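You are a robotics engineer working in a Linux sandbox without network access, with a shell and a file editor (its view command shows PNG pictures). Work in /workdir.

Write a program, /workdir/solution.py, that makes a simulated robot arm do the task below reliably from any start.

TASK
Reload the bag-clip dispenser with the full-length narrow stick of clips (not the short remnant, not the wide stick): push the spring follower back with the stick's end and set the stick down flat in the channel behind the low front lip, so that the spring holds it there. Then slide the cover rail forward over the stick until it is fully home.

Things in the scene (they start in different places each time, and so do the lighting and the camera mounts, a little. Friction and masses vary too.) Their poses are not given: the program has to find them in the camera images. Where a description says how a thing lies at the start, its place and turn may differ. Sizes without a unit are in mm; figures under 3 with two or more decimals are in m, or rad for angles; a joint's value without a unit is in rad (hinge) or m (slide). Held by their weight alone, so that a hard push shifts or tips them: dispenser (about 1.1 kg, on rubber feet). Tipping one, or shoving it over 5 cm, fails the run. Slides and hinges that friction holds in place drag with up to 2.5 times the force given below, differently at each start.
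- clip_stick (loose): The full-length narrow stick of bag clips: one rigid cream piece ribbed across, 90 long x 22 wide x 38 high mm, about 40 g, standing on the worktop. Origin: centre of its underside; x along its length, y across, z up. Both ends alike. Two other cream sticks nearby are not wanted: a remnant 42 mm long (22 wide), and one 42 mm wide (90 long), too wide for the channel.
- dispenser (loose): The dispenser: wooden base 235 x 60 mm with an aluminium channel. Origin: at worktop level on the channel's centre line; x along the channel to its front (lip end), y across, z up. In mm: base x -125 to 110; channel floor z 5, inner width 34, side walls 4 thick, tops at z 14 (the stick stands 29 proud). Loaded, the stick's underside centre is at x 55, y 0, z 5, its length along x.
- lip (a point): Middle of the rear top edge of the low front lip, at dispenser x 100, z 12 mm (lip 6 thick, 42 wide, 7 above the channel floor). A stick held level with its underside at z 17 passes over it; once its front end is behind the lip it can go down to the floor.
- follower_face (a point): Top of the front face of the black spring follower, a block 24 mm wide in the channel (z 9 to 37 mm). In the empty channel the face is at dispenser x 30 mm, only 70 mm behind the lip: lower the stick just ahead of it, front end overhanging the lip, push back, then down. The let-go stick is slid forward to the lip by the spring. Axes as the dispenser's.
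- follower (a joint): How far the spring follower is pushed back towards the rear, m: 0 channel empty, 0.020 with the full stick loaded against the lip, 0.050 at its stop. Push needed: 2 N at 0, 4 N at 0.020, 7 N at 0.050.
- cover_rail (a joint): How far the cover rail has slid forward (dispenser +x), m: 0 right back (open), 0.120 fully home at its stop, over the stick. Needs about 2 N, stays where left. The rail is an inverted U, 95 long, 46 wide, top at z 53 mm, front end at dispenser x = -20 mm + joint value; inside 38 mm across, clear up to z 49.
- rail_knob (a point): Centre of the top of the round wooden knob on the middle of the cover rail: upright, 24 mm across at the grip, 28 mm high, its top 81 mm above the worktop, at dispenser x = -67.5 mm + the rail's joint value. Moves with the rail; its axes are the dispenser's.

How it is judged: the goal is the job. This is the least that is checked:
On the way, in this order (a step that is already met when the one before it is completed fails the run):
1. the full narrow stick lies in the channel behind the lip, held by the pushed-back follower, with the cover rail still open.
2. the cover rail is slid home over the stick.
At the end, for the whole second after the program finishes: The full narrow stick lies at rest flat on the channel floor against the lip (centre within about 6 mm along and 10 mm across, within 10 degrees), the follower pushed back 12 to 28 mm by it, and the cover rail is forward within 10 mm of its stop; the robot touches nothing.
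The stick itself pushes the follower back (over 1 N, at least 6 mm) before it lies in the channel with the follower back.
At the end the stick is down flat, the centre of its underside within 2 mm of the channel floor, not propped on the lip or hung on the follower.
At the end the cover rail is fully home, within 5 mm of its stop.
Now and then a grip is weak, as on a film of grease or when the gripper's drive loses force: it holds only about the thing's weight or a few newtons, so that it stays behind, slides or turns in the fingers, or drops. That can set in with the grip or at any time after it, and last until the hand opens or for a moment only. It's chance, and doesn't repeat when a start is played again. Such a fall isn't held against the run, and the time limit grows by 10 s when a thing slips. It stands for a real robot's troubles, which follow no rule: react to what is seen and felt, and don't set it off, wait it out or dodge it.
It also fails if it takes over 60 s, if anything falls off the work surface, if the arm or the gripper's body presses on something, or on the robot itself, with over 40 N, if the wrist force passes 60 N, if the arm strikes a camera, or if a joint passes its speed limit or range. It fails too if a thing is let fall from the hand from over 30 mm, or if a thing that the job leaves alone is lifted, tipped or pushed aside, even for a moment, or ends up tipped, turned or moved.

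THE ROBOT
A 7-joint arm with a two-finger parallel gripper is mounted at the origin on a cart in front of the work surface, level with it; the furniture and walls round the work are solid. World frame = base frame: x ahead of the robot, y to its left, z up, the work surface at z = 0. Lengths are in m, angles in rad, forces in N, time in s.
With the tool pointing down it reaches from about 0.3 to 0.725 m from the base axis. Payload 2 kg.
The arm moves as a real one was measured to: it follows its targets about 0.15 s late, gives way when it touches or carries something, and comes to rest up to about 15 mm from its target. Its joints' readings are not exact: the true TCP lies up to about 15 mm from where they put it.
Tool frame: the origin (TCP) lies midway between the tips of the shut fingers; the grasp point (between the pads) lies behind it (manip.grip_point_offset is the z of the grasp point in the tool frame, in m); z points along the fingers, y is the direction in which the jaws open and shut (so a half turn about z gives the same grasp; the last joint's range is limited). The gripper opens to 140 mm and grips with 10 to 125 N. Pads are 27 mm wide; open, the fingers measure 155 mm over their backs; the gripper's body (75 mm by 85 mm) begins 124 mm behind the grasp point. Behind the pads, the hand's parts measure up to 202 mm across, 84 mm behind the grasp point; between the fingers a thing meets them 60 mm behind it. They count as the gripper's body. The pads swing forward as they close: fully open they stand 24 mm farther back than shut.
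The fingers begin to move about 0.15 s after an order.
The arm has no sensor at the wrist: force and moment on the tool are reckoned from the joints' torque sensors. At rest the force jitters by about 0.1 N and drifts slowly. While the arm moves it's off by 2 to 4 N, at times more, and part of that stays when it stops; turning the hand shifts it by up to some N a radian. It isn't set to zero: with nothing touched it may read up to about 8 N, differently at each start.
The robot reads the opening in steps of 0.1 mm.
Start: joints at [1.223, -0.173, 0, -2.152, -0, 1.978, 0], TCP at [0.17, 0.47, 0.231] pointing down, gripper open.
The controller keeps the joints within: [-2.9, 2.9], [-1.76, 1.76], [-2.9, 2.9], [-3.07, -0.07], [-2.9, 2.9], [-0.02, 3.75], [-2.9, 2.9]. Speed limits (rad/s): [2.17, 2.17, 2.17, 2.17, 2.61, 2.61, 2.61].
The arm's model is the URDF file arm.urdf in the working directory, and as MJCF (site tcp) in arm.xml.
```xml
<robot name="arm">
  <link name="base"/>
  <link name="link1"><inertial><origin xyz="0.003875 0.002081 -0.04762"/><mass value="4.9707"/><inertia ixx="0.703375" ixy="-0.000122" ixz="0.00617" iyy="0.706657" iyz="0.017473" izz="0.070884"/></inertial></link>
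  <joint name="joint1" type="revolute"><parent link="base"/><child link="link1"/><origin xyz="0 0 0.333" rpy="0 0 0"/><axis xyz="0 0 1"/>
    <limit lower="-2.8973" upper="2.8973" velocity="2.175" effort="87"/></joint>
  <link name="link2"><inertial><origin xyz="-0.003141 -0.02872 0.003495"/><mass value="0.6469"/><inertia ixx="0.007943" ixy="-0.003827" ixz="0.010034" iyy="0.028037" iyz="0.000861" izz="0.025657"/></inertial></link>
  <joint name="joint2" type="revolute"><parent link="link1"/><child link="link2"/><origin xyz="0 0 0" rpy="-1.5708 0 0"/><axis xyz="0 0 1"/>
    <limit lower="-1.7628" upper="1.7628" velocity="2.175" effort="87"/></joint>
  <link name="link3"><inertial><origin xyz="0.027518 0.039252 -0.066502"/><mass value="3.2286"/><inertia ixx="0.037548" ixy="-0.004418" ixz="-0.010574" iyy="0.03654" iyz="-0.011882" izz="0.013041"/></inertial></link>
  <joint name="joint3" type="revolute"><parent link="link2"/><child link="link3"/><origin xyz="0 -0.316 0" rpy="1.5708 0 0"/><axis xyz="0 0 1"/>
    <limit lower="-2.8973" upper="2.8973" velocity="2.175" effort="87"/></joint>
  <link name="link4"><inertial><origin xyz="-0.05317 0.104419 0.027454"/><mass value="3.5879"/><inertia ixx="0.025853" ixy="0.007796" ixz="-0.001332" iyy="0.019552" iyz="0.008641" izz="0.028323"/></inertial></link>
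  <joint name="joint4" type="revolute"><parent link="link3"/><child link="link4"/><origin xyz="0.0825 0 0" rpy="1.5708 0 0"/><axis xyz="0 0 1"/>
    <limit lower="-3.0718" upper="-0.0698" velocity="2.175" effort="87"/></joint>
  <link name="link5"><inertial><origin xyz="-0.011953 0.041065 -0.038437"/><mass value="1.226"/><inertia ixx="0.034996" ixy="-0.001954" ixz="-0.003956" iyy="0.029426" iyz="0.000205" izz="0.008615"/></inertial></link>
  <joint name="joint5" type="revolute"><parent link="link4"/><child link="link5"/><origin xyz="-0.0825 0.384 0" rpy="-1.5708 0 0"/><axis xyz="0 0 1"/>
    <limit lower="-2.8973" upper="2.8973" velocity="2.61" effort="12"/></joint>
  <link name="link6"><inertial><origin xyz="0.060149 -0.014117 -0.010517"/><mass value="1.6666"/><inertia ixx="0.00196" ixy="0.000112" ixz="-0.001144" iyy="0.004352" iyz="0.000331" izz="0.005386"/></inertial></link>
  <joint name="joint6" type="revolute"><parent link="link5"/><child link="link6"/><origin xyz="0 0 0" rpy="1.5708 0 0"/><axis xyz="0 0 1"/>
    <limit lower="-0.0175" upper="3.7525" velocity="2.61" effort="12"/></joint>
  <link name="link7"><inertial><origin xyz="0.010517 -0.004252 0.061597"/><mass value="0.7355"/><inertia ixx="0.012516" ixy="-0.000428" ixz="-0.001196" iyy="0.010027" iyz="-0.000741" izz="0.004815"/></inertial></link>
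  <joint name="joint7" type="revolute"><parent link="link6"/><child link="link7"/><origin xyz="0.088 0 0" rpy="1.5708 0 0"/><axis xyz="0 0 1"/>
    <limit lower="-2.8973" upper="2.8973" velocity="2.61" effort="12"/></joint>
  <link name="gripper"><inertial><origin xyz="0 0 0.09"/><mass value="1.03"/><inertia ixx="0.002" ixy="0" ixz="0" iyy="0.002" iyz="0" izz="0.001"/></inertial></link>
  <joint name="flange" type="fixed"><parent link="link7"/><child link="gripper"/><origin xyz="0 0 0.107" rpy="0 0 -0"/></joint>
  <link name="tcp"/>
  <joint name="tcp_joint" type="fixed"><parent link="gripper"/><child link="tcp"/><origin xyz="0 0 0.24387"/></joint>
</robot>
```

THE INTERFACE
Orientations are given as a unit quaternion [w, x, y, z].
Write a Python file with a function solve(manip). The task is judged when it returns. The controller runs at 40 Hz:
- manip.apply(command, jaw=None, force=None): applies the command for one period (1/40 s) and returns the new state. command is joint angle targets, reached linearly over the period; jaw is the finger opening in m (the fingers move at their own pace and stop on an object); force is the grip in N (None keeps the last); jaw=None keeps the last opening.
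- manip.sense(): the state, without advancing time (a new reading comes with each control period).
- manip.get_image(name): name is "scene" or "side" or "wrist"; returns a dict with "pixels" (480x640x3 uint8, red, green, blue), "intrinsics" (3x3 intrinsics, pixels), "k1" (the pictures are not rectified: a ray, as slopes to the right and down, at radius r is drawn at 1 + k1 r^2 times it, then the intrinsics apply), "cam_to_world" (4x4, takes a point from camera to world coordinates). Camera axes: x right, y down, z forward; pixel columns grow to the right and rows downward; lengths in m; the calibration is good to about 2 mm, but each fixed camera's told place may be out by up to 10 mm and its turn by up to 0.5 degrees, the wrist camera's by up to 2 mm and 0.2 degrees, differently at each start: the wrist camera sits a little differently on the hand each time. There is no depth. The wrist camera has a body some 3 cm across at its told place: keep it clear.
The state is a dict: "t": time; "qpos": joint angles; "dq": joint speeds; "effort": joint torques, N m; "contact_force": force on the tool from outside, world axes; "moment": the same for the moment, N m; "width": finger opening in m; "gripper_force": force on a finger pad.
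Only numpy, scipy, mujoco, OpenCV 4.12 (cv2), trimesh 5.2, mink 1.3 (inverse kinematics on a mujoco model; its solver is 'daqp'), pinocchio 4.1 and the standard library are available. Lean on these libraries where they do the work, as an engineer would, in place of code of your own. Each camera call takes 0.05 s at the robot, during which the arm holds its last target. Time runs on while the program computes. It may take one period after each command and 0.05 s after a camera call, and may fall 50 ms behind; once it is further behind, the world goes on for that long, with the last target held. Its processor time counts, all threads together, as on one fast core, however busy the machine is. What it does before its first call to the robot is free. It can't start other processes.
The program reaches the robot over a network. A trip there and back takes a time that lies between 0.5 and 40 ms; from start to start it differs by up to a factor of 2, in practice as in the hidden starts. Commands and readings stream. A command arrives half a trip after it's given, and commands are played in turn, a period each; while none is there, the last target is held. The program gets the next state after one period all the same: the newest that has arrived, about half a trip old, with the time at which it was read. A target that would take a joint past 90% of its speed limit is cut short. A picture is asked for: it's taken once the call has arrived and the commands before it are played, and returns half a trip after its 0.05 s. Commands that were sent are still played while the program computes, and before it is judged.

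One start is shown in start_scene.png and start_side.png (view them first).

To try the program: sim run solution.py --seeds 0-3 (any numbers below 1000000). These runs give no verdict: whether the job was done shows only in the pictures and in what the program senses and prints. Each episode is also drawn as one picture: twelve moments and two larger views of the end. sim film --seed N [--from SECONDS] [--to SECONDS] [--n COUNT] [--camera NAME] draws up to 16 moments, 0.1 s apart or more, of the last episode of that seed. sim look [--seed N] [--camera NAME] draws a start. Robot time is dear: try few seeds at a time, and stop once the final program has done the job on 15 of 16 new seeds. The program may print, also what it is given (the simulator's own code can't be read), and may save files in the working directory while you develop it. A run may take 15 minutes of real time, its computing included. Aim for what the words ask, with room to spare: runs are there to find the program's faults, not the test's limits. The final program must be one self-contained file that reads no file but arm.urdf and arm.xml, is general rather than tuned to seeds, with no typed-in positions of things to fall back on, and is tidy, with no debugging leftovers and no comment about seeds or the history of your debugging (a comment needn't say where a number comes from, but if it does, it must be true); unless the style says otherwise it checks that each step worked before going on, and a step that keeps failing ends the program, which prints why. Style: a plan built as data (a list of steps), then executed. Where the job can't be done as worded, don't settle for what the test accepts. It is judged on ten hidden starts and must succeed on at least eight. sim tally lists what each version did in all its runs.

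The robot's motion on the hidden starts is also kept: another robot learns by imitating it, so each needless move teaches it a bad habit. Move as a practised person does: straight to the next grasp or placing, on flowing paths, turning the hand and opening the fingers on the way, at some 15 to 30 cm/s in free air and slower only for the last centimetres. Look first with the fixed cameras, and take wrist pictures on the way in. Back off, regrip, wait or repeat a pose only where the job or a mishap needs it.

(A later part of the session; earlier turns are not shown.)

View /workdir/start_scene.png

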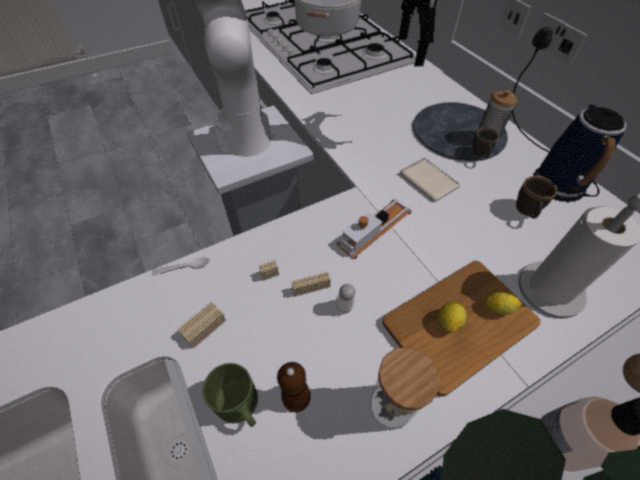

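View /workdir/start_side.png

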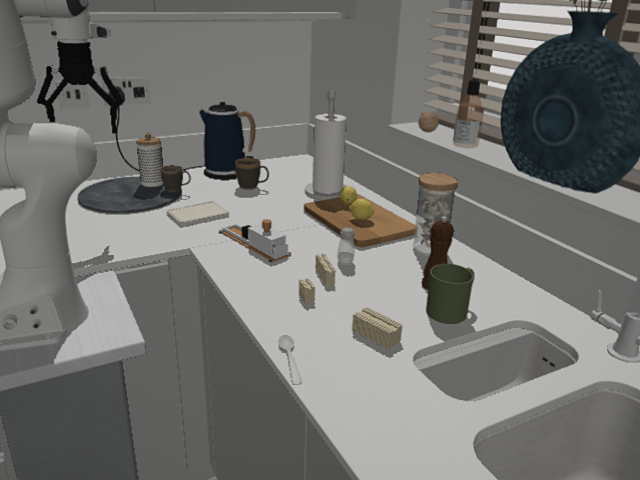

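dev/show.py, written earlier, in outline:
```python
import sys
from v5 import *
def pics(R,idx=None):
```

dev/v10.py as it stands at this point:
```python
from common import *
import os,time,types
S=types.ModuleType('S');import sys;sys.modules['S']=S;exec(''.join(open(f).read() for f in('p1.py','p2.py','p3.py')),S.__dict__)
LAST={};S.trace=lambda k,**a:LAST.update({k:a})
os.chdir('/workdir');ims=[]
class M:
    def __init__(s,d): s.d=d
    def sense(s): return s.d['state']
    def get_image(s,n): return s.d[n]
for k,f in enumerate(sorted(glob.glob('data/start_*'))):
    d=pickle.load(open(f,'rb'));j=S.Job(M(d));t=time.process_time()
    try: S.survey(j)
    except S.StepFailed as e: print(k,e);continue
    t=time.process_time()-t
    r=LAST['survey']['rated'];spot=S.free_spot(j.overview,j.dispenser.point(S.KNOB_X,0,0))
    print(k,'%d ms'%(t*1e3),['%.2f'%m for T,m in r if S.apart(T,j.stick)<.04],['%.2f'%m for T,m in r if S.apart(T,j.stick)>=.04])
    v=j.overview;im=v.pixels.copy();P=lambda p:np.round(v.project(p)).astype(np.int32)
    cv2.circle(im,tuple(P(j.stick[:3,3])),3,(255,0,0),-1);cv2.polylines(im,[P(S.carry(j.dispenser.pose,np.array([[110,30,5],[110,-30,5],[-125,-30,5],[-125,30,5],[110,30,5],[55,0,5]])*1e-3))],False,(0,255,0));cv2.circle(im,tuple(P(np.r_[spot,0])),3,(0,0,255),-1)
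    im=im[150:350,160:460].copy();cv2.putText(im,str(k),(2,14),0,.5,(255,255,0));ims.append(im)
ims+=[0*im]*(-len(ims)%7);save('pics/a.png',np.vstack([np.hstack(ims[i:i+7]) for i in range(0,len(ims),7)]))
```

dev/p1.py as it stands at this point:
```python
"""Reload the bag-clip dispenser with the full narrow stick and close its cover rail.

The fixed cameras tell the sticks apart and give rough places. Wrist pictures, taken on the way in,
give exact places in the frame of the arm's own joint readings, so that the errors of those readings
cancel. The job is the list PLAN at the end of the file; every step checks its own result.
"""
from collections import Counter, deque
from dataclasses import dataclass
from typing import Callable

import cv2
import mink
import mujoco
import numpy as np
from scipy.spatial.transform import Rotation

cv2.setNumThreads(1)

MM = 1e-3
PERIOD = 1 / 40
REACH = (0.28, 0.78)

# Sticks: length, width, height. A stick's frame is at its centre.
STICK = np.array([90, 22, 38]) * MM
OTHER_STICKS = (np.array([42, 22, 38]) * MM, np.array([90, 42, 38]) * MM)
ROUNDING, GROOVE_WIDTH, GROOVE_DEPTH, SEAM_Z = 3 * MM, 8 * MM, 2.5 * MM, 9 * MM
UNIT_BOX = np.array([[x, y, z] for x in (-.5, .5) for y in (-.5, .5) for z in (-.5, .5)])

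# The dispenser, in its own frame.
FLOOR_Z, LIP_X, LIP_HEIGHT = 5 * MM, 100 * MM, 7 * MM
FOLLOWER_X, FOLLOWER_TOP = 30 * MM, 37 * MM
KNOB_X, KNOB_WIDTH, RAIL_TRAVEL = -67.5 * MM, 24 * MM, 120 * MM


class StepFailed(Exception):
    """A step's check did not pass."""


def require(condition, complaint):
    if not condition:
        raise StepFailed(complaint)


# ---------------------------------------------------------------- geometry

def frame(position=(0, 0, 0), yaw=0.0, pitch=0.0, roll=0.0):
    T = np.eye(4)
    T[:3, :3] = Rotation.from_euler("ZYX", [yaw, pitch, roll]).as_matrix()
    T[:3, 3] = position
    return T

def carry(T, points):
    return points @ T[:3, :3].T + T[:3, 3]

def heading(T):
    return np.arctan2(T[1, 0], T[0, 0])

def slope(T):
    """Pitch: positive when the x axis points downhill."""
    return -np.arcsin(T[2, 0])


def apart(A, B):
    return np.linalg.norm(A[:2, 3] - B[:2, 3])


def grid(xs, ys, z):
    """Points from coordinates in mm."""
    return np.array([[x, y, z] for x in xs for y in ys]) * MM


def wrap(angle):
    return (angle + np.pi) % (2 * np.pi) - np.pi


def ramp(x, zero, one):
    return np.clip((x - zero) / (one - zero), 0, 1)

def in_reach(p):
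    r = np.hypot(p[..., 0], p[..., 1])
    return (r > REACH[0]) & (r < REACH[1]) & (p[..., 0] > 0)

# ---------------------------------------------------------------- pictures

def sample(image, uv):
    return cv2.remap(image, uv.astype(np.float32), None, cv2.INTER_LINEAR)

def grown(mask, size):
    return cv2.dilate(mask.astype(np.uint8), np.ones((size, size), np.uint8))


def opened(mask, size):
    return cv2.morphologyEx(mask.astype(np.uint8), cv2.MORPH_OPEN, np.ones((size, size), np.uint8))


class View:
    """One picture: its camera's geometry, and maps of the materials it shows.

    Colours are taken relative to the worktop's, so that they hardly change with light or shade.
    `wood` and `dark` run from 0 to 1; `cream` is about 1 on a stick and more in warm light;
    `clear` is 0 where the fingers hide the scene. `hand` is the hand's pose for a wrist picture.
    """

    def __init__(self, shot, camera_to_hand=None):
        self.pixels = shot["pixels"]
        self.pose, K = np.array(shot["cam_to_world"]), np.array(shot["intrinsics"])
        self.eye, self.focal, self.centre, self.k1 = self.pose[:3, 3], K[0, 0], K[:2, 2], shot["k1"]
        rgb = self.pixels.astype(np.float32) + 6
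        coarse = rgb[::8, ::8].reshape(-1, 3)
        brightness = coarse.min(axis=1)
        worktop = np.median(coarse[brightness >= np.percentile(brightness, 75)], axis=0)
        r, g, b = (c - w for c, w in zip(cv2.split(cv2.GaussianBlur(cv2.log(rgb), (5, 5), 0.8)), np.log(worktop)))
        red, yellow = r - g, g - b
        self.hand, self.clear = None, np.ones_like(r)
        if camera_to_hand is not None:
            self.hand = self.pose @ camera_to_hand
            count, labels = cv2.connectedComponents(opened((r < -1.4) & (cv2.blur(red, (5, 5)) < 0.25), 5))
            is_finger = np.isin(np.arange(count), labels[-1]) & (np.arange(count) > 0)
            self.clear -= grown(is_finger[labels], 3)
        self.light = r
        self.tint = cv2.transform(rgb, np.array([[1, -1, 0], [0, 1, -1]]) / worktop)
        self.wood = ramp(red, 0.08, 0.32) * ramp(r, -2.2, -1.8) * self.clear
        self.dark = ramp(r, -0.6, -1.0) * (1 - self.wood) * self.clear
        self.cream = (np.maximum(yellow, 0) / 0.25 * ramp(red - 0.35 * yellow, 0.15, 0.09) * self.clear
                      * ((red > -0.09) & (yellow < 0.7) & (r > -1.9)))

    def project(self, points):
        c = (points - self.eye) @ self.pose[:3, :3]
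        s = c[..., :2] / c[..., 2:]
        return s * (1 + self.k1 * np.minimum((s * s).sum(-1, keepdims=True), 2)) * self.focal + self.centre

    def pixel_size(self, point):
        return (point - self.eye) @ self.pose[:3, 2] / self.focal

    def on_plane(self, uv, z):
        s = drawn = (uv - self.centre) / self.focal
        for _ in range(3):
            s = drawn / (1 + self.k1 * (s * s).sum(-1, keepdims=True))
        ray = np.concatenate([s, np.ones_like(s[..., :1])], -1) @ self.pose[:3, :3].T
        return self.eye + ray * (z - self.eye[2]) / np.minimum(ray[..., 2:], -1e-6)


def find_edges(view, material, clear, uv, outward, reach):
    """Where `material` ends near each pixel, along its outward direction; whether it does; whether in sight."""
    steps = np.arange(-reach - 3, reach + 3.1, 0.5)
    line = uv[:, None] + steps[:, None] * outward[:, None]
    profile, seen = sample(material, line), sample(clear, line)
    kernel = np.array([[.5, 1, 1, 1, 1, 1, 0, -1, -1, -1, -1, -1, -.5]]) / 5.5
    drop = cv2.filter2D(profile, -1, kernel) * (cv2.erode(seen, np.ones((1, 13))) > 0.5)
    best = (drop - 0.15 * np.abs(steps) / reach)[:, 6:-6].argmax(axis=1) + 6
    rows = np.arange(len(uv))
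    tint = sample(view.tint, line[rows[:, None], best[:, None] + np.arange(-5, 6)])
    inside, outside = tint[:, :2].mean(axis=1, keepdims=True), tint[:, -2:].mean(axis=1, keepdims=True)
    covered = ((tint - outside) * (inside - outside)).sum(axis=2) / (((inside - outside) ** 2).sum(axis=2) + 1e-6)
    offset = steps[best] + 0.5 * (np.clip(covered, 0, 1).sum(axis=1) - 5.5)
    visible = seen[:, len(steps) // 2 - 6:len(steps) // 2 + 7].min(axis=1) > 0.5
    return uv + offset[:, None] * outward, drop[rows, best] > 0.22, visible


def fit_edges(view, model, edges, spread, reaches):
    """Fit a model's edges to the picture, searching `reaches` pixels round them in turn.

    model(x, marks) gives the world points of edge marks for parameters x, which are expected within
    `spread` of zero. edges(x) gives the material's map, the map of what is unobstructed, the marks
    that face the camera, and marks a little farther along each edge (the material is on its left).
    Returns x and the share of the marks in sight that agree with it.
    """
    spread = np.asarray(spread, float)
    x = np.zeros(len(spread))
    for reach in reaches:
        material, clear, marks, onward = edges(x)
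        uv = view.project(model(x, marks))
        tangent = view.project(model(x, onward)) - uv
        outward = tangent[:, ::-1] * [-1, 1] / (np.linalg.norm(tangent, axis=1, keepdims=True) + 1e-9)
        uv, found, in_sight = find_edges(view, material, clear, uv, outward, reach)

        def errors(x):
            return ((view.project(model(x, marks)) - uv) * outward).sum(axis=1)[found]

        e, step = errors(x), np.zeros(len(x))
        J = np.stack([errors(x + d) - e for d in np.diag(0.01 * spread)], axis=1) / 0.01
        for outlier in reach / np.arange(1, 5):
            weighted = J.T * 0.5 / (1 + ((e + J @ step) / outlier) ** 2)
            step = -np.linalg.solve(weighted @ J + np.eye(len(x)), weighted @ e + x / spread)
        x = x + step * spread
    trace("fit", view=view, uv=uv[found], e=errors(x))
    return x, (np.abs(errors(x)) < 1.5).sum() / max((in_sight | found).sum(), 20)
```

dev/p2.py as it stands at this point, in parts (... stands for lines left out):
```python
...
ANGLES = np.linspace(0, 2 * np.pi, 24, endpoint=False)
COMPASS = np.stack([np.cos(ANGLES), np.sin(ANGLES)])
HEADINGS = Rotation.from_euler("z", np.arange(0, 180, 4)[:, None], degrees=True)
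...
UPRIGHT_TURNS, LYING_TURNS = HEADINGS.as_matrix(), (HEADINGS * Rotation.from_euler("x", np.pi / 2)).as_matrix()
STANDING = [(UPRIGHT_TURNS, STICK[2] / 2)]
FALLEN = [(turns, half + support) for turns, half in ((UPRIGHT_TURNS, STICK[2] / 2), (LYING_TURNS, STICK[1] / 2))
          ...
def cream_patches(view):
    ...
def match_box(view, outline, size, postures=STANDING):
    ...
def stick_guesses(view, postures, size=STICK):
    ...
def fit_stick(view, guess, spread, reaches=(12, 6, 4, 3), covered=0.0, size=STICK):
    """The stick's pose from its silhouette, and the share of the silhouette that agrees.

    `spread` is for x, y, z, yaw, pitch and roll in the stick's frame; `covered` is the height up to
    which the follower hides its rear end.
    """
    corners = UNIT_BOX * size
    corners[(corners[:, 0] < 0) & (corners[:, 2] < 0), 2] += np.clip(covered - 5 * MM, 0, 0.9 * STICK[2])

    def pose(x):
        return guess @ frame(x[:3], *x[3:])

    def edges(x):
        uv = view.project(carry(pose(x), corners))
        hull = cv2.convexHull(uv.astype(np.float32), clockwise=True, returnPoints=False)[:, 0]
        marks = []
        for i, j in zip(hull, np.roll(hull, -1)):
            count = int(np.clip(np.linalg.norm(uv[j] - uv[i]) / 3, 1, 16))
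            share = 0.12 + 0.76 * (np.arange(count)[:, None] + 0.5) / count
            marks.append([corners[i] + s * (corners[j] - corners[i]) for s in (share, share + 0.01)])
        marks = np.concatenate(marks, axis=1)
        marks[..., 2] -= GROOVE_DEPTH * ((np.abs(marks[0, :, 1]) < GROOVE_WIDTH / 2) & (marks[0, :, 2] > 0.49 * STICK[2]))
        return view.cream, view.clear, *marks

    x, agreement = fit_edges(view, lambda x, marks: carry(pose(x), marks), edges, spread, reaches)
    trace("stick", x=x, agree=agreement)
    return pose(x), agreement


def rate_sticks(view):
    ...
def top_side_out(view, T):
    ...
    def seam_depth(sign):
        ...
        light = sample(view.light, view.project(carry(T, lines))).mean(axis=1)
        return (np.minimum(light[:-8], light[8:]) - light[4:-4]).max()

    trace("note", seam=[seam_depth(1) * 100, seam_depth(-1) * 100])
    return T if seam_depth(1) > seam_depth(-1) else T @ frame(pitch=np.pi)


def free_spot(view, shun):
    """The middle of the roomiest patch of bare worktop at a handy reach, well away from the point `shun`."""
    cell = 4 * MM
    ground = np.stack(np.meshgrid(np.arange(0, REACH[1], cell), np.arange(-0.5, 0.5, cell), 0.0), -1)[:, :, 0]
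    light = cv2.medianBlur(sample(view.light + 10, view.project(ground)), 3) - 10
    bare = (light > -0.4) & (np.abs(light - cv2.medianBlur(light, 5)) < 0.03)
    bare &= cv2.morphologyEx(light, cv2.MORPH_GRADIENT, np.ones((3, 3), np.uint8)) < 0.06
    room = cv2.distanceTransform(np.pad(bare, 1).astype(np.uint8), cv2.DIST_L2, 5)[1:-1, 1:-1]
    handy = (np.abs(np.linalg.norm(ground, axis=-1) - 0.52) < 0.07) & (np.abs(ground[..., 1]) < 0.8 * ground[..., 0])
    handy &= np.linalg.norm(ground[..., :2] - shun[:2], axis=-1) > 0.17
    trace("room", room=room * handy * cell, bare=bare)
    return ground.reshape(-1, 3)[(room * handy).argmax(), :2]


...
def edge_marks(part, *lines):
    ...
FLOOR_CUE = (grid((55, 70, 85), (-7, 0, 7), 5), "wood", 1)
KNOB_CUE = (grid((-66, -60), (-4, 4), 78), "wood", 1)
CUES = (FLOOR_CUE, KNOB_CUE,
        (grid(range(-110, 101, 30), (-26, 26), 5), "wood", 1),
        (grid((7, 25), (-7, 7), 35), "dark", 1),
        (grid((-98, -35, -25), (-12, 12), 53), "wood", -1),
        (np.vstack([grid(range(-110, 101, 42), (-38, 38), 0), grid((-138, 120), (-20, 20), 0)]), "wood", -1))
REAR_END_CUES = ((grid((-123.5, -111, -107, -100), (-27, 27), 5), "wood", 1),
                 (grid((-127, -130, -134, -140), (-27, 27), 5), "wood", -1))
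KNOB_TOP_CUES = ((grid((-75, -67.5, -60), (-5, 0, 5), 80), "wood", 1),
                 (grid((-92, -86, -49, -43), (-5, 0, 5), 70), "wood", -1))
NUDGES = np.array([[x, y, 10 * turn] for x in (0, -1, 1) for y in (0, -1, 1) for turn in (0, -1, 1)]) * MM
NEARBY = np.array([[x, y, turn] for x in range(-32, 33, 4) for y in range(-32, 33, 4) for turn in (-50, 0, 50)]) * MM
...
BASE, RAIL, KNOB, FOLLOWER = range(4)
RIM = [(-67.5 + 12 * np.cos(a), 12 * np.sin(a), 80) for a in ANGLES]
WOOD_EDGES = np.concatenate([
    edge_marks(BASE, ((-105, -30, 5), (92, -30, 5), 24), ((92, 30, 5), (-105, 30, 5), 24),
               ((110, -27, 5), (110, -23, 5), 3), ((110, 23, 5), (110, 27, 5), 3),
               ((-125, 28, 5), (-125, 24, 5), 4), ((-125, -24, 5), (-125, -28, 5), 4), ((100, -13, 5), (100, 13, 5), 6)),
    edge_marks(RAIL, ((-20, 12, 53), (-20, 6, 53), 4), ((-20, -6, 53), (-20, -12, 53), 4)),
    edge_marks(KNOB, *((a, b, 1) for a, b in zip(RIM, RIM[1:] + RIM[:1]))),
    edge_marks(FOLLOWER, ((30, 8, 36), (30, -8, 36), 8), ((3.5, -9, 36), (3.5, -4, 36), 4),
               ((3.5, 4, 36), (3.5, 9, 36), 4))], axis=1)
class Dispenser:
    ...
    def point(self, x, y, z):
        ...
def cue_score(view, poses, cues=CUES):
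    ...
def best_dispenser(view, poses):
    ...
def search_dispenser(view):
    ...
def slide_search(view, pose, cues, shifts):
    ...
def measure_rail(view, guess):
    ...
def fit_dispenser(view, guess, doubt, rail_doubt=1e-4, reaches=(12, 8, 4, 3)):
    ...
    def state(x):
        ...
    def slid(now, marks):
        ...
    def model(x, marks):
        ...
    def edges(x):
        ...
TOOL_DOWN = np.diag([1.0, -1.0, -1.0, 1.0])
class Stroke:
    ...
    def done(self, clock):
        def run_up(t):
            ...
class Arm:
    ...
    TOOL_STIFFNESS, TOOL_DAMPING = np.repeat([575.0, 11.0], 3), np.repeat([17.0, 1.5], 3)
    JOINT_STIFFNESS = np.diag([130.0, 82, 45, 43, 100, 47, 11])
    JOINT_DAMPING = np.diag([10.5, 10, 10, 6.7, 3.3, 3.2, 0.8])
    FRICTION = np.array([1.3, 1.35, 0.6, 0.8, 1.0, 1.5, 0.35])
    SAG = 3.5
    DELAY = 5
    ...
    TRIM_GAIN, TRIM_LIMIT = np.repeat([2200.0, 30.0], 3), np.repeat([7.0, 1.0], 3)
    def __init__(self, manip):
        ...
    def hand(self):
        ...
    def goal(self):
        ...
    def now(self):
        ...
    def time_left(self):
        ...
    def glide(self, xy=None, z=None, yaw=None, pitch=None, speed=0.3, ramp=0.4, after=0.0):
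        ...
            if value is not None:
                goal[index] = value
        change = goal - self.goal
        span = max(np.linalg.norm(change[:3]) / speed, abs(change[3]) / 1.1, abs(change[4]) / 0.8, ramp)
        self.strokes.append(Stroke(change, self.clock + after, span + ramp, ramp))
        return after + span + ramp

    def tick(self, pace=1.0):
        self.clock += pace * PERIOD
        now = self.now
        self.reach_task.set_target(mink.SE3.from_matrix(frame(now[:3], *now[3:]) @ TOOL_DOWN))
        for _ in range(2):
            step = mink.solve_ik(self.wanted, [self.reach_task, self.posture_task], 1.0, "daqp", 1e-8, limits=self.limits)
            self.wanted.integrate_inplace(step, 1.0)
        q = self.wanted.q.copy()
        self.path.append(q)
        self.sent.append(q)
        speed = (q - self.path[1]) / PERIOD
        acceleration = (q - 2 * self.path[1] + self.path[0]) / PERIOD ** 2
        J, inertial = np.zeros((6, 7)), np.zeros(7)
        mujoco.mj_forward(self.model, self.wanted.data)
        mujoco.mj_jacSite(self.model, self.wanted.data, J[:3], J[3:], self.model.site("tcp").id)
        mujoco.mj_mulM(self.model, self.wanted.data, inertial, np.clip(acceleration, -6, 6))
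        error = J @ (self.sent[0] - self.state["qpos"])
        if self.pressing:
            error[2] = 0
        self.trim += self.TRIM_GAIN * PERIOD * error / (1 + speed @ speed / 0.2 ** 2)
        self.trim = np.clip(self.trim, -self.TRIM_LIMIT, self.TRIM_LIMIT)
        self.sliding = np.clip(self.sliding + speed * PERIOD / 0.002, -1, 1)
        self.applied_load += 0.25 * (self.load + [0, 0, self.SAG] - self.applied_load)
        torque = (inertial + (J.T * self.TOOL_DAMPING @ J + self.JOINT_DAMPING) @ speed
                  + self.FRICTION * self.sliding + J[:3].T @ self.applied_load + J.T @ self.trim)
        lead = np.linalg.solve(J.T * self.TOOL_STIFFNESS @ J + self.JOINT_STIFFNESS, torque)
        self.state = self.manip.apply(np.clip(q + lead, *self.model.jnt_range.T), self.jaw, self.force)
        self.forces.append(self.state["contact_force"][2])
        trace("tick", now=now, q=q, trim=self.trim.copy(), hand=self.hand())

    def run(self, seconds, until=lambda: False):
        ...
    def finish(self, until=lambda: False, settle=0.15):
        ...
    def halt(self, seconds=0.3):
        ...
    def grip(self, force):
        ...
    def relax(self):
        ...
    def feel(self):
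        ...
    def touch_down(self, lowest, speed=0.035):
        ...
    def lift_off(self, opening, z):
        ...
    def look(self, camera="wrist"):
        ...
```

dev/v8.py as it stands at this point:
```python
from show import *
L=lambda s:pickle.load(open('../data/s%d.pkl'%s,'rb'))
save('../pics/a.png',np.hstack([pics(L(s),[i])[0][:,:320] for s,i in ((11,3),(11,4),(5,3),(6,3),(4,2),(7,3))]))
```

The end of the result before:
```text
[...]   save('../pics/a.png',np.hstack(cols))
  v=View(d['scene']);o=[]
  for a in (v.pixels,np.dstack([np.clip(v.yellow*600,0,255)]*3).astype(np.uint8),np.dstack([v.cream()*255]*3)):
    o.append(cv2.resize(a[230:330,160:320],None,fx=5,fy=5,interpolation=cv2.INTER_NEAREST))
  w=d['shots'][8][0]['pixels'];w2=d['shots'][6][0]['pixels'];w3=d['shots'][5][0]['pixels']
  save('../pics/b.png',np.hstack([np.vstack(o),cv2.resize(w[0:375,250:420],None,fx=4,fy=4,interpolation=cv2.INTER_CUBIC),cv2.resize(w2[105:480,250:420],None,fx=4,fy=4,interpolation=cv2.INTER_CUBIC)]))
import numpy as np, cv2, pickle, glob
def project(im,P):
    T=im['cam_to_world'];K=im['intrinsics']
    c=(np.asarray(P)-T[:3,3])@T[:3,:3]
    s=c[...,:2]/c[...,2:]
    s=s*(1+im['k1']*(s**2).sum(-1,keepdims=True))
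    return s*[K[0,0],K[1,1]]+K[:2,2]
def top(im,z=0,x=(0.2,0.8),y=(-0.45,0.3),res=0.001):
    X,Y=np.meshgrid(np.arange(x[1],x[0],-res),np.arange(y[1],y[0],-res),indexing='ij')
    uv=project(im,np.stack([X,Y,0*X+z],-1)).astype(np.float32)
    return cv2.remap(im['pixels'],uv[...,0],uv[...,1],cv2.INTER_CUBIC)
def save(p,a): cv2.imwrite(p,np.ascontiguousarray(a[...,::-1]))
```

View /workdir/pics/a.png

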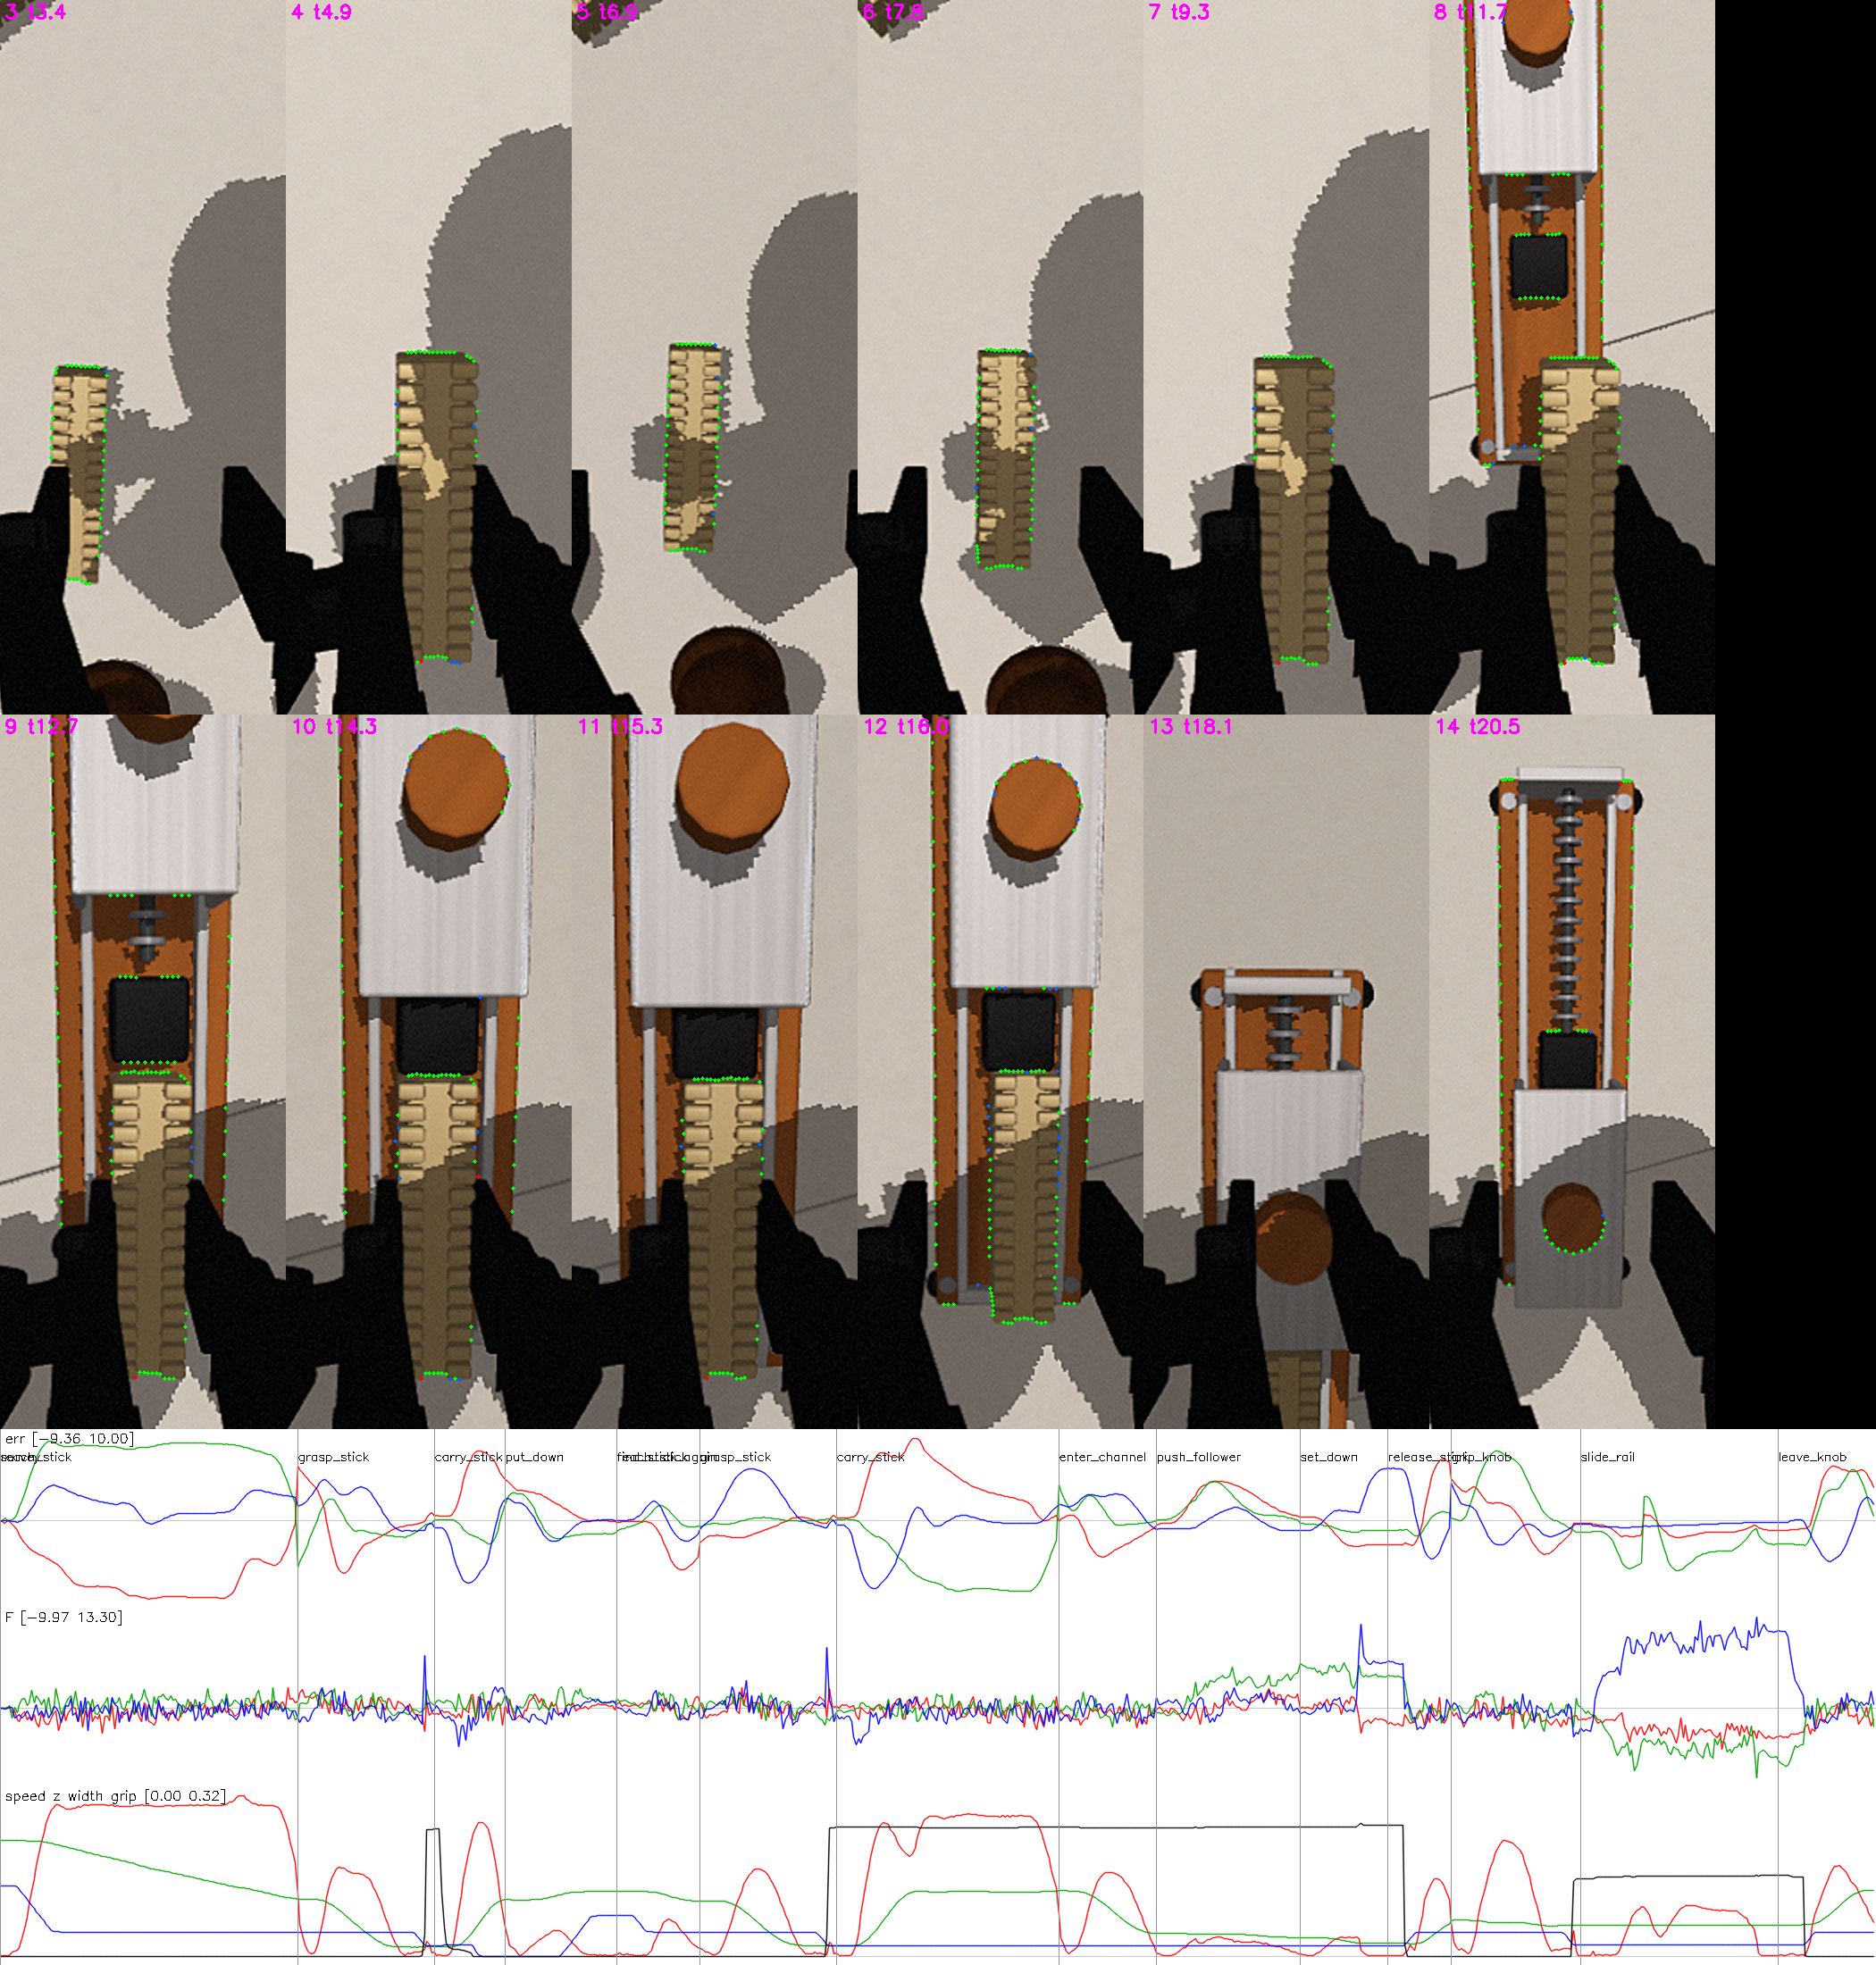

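```bash
cd /workdir/dev && mkdir -p bak && cp p1.py p2.py p3.py bak/ && python - <<'E'
def sub(f,*pairs):
    s=open(f).read()
    for a,b in pairs:
        assert s.count(a)==1,(f,a,s.count(a))
        s=s.replace(a,b)
    open(f,'w').write(s)
sub('p1.py',
("self.tint = cv2.transform(rgb, np.array([[1, -1, 0], [0, 1, -1]]) / worktop)","self.tint = cv2.merge([red, yellow])"),
("UNIT_BOX =","SHORTFALL = np.array([0.8, 0, 0]) * MM  # rounded corners make a silhouette shorter than the stick\nRIBS = 14\nUNIT_BOX ="),
("from dataclasses import","from contextlib import suppress\nfrom dataclasses import"),
("KNOB_X, KNOB_WIDTH, RAIL_TRAVEL = -67.5 * MM, 24 * MM, 120 * MM\n",
"KNOB_X, KNOB_WIDTH, RAIL_TRAVEL = -67.5 * MM, 24 * MM, 120 * MM\n"
"# Rear x, front x, half width and top of its base, walls, follower, open rail and knob.\n"
"DISPENSER_BLOCKS = np.array([[-125, 110, 30, 6], [-125, 106, 21, 14], [-20, 30, 12, 37], [-125, -10, 23, 53],\n"
"                             [-80, -45, 12, 81]]) * MM\n"),
)
sub('p2.py',
("    corners = UNIT_BOX * size\n","    corners = UNIT_BOX * (size - SHORTFALL)\n"),
("def free_spot(", '''def is_upside_down(view, T):
    """The underside is ribbed right across, while a smooth groove runs along the middle of the top."""
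    length = np.arange(-44.75, 45, 0.5)
    face = grid(length, (-8, -7, -1, 1, 7, 8), STICK[2] / 2 / MM).reshape(len(length), -1, 3)
    light = sample(view.light, view.project(carry(T, face)))
    ribbing = np.abs(np.fft.rfft(light * np.hanning(len(length))[:, None], axis=0))[RIBS - 1:RIBS + 2].max(axis=0)
    trace("note", ribbing=ribbing)
    return ribbing[2:4].mean() > 0.5 * ribbing[[0, 1, 4, 5]].mean()


def free_spot('''),
("    def tick(self", '''    def swoop(self, xy, z, yaw, pitch, after=0.0):
        """Travel at height z and curve down over xy; returns when the hand will be there, still descending."""
        end = self.glide(xy, z, yaw, pitch, ramp=0.5, after=after)
        self.glide(z=z - 40 * MM, ramp=0.45, after=end - 0.45)
        return end

    def tick(self'''),
)
E
cat > v14.py <<'E'
from show import *
import types
S=types.ModuleType('S');sys.modules['S']=S;exec(''.join(open(f).read() for f in('p1.py','p2.py','p3.py')),S.__dict__)
S.trace=lambda k,**a: print('   ',{x:np.round(y,1) for x,y in a.items()}) if k=='note' else 0
c2h=np.linalg.inv(np.array([[0.0001,0.9786,0.2057,-0.0682],[-1,0.0001,-0.0003,0.0139],[-0.0003,-0.2057,0.9786,-0.2248],[0,0,0,1]]))@S.TOOL_DOWN
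for s in range(12):
    R=pickle.load(open('../data/s%d.pkl'%s,'rb'))
    for i,(n,im,st) in enumerate(R['shots']):
        if n!='wrist' or i<3 or st['width']<.04: continue
        v=S.View(im,c2h)
        if v.hand[2,3]<.09: continue
        g=[T for T in S.stick_guesses(v,S.FALLEN) if S.apart(T,v.hand)<.05]
        if not g: continue
        T,a=S.fit_stick(v,g[0],[.01,.01,.008,.1,.05,.05],(8,4,3))
        if T[2,2]>.9 and a>.7: print(s,i,'%.2f z%.1f'%(a,T[2,3]*1e3-19),S.is_upside_down(v,T))
E
python v14.py | paste - - ; python v10.py | awk '{print}' | head -60
```

```text
    {'ribbing': array([17.2, 16.2,  0.2,  0.3, 15.7, 17.1])}	0 12 0.91 z4.4 False
    {'ribbing': array([ 8.9,  8.9,  0.5,  0.7, 10.7, 12.6])}	1 11 0.98 z4.4 False
    {'ribbing': array([24.7, 23. ,  0.1,  0.1, 24.4, 24.8])}	2 11 0.98 z3.3 False
    {'ribbing': array([3. , 2.4, 0.2, 0.2, 2.7, 2.9])}	3 3 1.00 z2.5 False
    {'ribbing': array([3.5, 3.1, 0.8, 0.7, 3.3, 4.1])}	3 10 0.98 z6.3 False
    {'ribbing': array([9.2, 7.4, 0.4, 0.7, 8.1, 9.4])}	4 11 0.98 z3.5 False
    {'ribbing': array([16.7, 12. ,  5.5,  4.2, 11.6, 16. ])}	5 3 1.00 z1.9 False
    {'ribbing': array([15.4,  9.3,  0.7,  0.5, 10.7, 15.1])}	6 3 1.00 z7.0 False
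    {'ribbing': array([9.2, 8.5, 0.8, 1.3, 6.9, 7.4])}	7 3 1.00 z4.0 False
    {'ribbing': array([9. , 6.5, 0.7, 0.7, 6.7, 8.9])}	8 3 1.00 z1.4 False
    {'ribbing': array([16.6, 14.4,  0.7,  0.6, 12.4, 13.4])}	8 8 0.98 z6.2 False
    {'ribbing': array([15.5, 13. ,  0.7,  0.8, 11.9, 13.3])}	8 9 1.00 z5.4 False
    {'ribbing': array([15.3, 13.7,  0.8,  0.4, 12.9, 14.1])}	8 10 1.00 z6.5 False
    {'ribbing': array([14.5, 12.4,  0.7,  0.6, 14.1, 14.5])}	8 11 1.00 z5.1 False
    {'ribbing': array([15.3, 13. ,  0.4,  0.6, 13.8, 15.2])}	8 12 1.00 z6.3 False
    {'ribbing': array([14.7, 13.3,  0.7,  0.5, 13. , 14.6])}	8 13 0.98 z5.2 False
    {'ribbing': array([11.7,  8.3,  1.2,  0.7,  6.7,  9.1])}	9 3 1.00 z4.7 False
    {'ribbing': array([9.8, 5. , 2.7, 2.3, 3. , 4.7])}	9 6 0.98 z5.3 False
    {'ribbing': array([8.3, 4. , 3.2, 3.4, 2.7, 6.8])}	9 7 1.00 z5.0 True
    {'ribbing': array([8.7, 4.1, 3.5, 3.1, 2.4, 6.1])}	9 8 1.00 z5.2 True
    {'ribbing': array([8.8, 4.3, 3.9, 3.5, 3.3, 6.9])}	9 9 1.00 z7.5 True
    {'ribbing': array([8.3, 3.7, 2.6, 1.8, 2.9, 6.1])}	9 10 1.00 z7.5 False
    {'ribbing': array([9.1, 8.4, 1.2, 1.6, 1.9, 3.9])}	10 3 1.00 z3.3 False
    {'ribbing': array([9.4, 8.3, 1.8, 1.8, 6.7, 7.6])}	10 5 1.00 z4.1 False
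    {'ribbing': array([7.9, 7.5, 1.2, 2. , 6.6, 8.2])}	10 6 1.00 z3.3 False
    {'ribbing': array([4.7, 4.4, 0.9, 0.3, 4.2, 4.8])}	11 3 1.00 z-4.7 False
0 102 ms ['0.65', '0.54'] ['-0.34', '-0.45', '-0.50', '-0.44']
1 88 ms ['0.45', '0.52'] ['-0.50', '-0.42', '-0.48', '-0.45']
2 78 ms ['0.54'] ['-0.50', '-0.44', '-0.50']
3 89 ms ['0.55', '0.47'] ['-0.50', '-0.72', '-0.50', '-0.50']
4 94 ms ['0.67', '0.61'] ['-0.50', '-0.69', '-0.36', '-0.50']
5 88 ms ['0.54', '0.45'] ['-0.50', '-0.39', '-0.50', '-0.47']
6 69 ms ['0.44'] ['-0.57', '-0.45', '-0.50']
7 79 ms ['0.27', '0.44'] ['-0.50', '-0.33', '-0.50', '-0.47']
8 75 ms ['0.50', '0.44'] ['-0.50', '-0.48', '-0.21', '-0.50', '-0.45']
9 71 ms ['0.69'] ['-0.74', '-0.40', '-0.50']
10 83 ms ['0.59', '0.68'] ['-0.09', '-0.33', '-0.50', '-0.47']
11 80 ms ['0.45', '0.33'] ['-0.50', '-0.56', '-0.50', '-0.48']
12 86 ms ['0.61', '0.39'] ['-0.50', '-0.24', '-0.50', '-0.47']
13 82 ms ['0.75', '0.44'] ['-0.35', '-0.33', '-0.50', '-0.46']
14 87 ms ['0.62', '0.62'] ['-0.50', '-0.56', '-0.50', '-0.53']
15 106 ms ['0.45', '0.52'] ['-0.62', '-0.45', '-0.48', '-0.46']
16 94 ms ['0.68', '0.36'] ['-0.50', '-0.38', '-0.12', '-0.50', '-0.48']
17 88 ms ['0.68', '0.55'] ['-0.50', '-0.54', '-0.50', '-0.47']
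18 76 ms ['0.59', '0.36'] ['-0.38', '-0.40', '-0.50', '-0.44']
19 75 ms ['0.65', '0.53'] ['-0.50', '-0.41', '-0.50', '-0.42']
20 68 ms ['0.45', '0.49'] ['-0.50', '-0.41', '-0.50', '-0.42']
21 69 ms ['0.67'] ['-0.52', '-0.40', '-0.50']
22 63 ms ['0.72', '0.49'] ['-0.50', '-0.35', '-0.50', '-0.49']
23 113 ms ['0.26', '0.47'] ['-0.14', '-0.40', '-0.50', '-0.36']
24 71 ms ['0.73', '0.51'] ['-0.50', '-0.56', '-0.50', '-0.47']
25 74 ms ['0.56', '0.36'] ['-0.45', '-0.23', '-0.50', '-0.53']
26 97 ms ['0.72', '0.65'] ['-0.41', '-0.43', '-0.50', '-0.50']
27 72 ms ['0.50', '0.62'] ['-0.30', '-0.40', '-0.50', '-0.48']
28 76 ms ['0.85', '0.50'] ['-0.50', '-0.66', '-0.12', '-0.50', '-0.39']
29 72 ms ['0.37', '0.38'] ['-0.42', '-0.45', '-0.50', '-0.48']
30 72 ms ['0.67', '0.53'] ['-0.50', '-0.74', '-0.50', '-0.50']
31 68 ms ['0.47', '0.60'] ['-0.50', '-0.38', '-0.50', '-0.53']
32 92 ms ['0.45', '0.52'] ['-0.50', '-0.53', '-0.50', '-0.49']
33 68 ms ['0.60'] ['-0.50', '-0.57', '-0.50']
34 81 ms ['0.46', '0.79'] ['-0.50', '-0.11', '-0.50', '-0.45']
35 100 ms ['0.79', '0.53'] ['-0.50', '-0.48', '-0.50', '-0.47']
36 101 ms ['0.82', '0.48'] ['-0.50', '-0.38', '-0.50', '-0.48']
37 106 ms ['0.42', '0.56'] ['-0.44', '-0.36', '-0.50', '-0.47']
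38 98 ms ['0.55', '0.50'] ['-0.31', '-0.40', '-0.50', '-0.51']
39 102 ms ['0.56', '0.58'] ['-0.50', '-0.34', '-0.50', '-0.48']
40 93 ms ['0.67'] ['-0.62', '-0.45', '-0.50', '-0.44']
41 96 ms ['0.78', '0.53'] ['-0.50', '-0.57', '-0.50', '-0.56']
42 96 ms ['0.69', '0.58'] ['-0.50', '-0.73', '-0.43', '-0.49']
43 81 ms ['0.54', '0.50'] ['-0.40', '-0.35', '-0.50', '-0.49']
44 82 ms ['0.69', '0.50'] ['-0.50', '-0.76', '-0.50', '-0.48', '-0.04']
45 78 ms ['0.26', '0.43'] ['-0.15', '-0.40', '-0.50', '-0.40']
46 102 ms ['0.70', '0.21'] ['-0.50', '-0.50', '-0.04', '-0.50', '-0.47']
47 89 ms ['0.66', '0.53'] ['-0.34', '-0.45', '-0.44', '-0.53']
48 95 ms ['0.74', '0.53'] ['-0.50', '-0.67', '-0.50', '-0.37']
49 88 ms ['0.45', '0.45'] ['-0.50', '-0.36', '-0.50', '-0.50']
```

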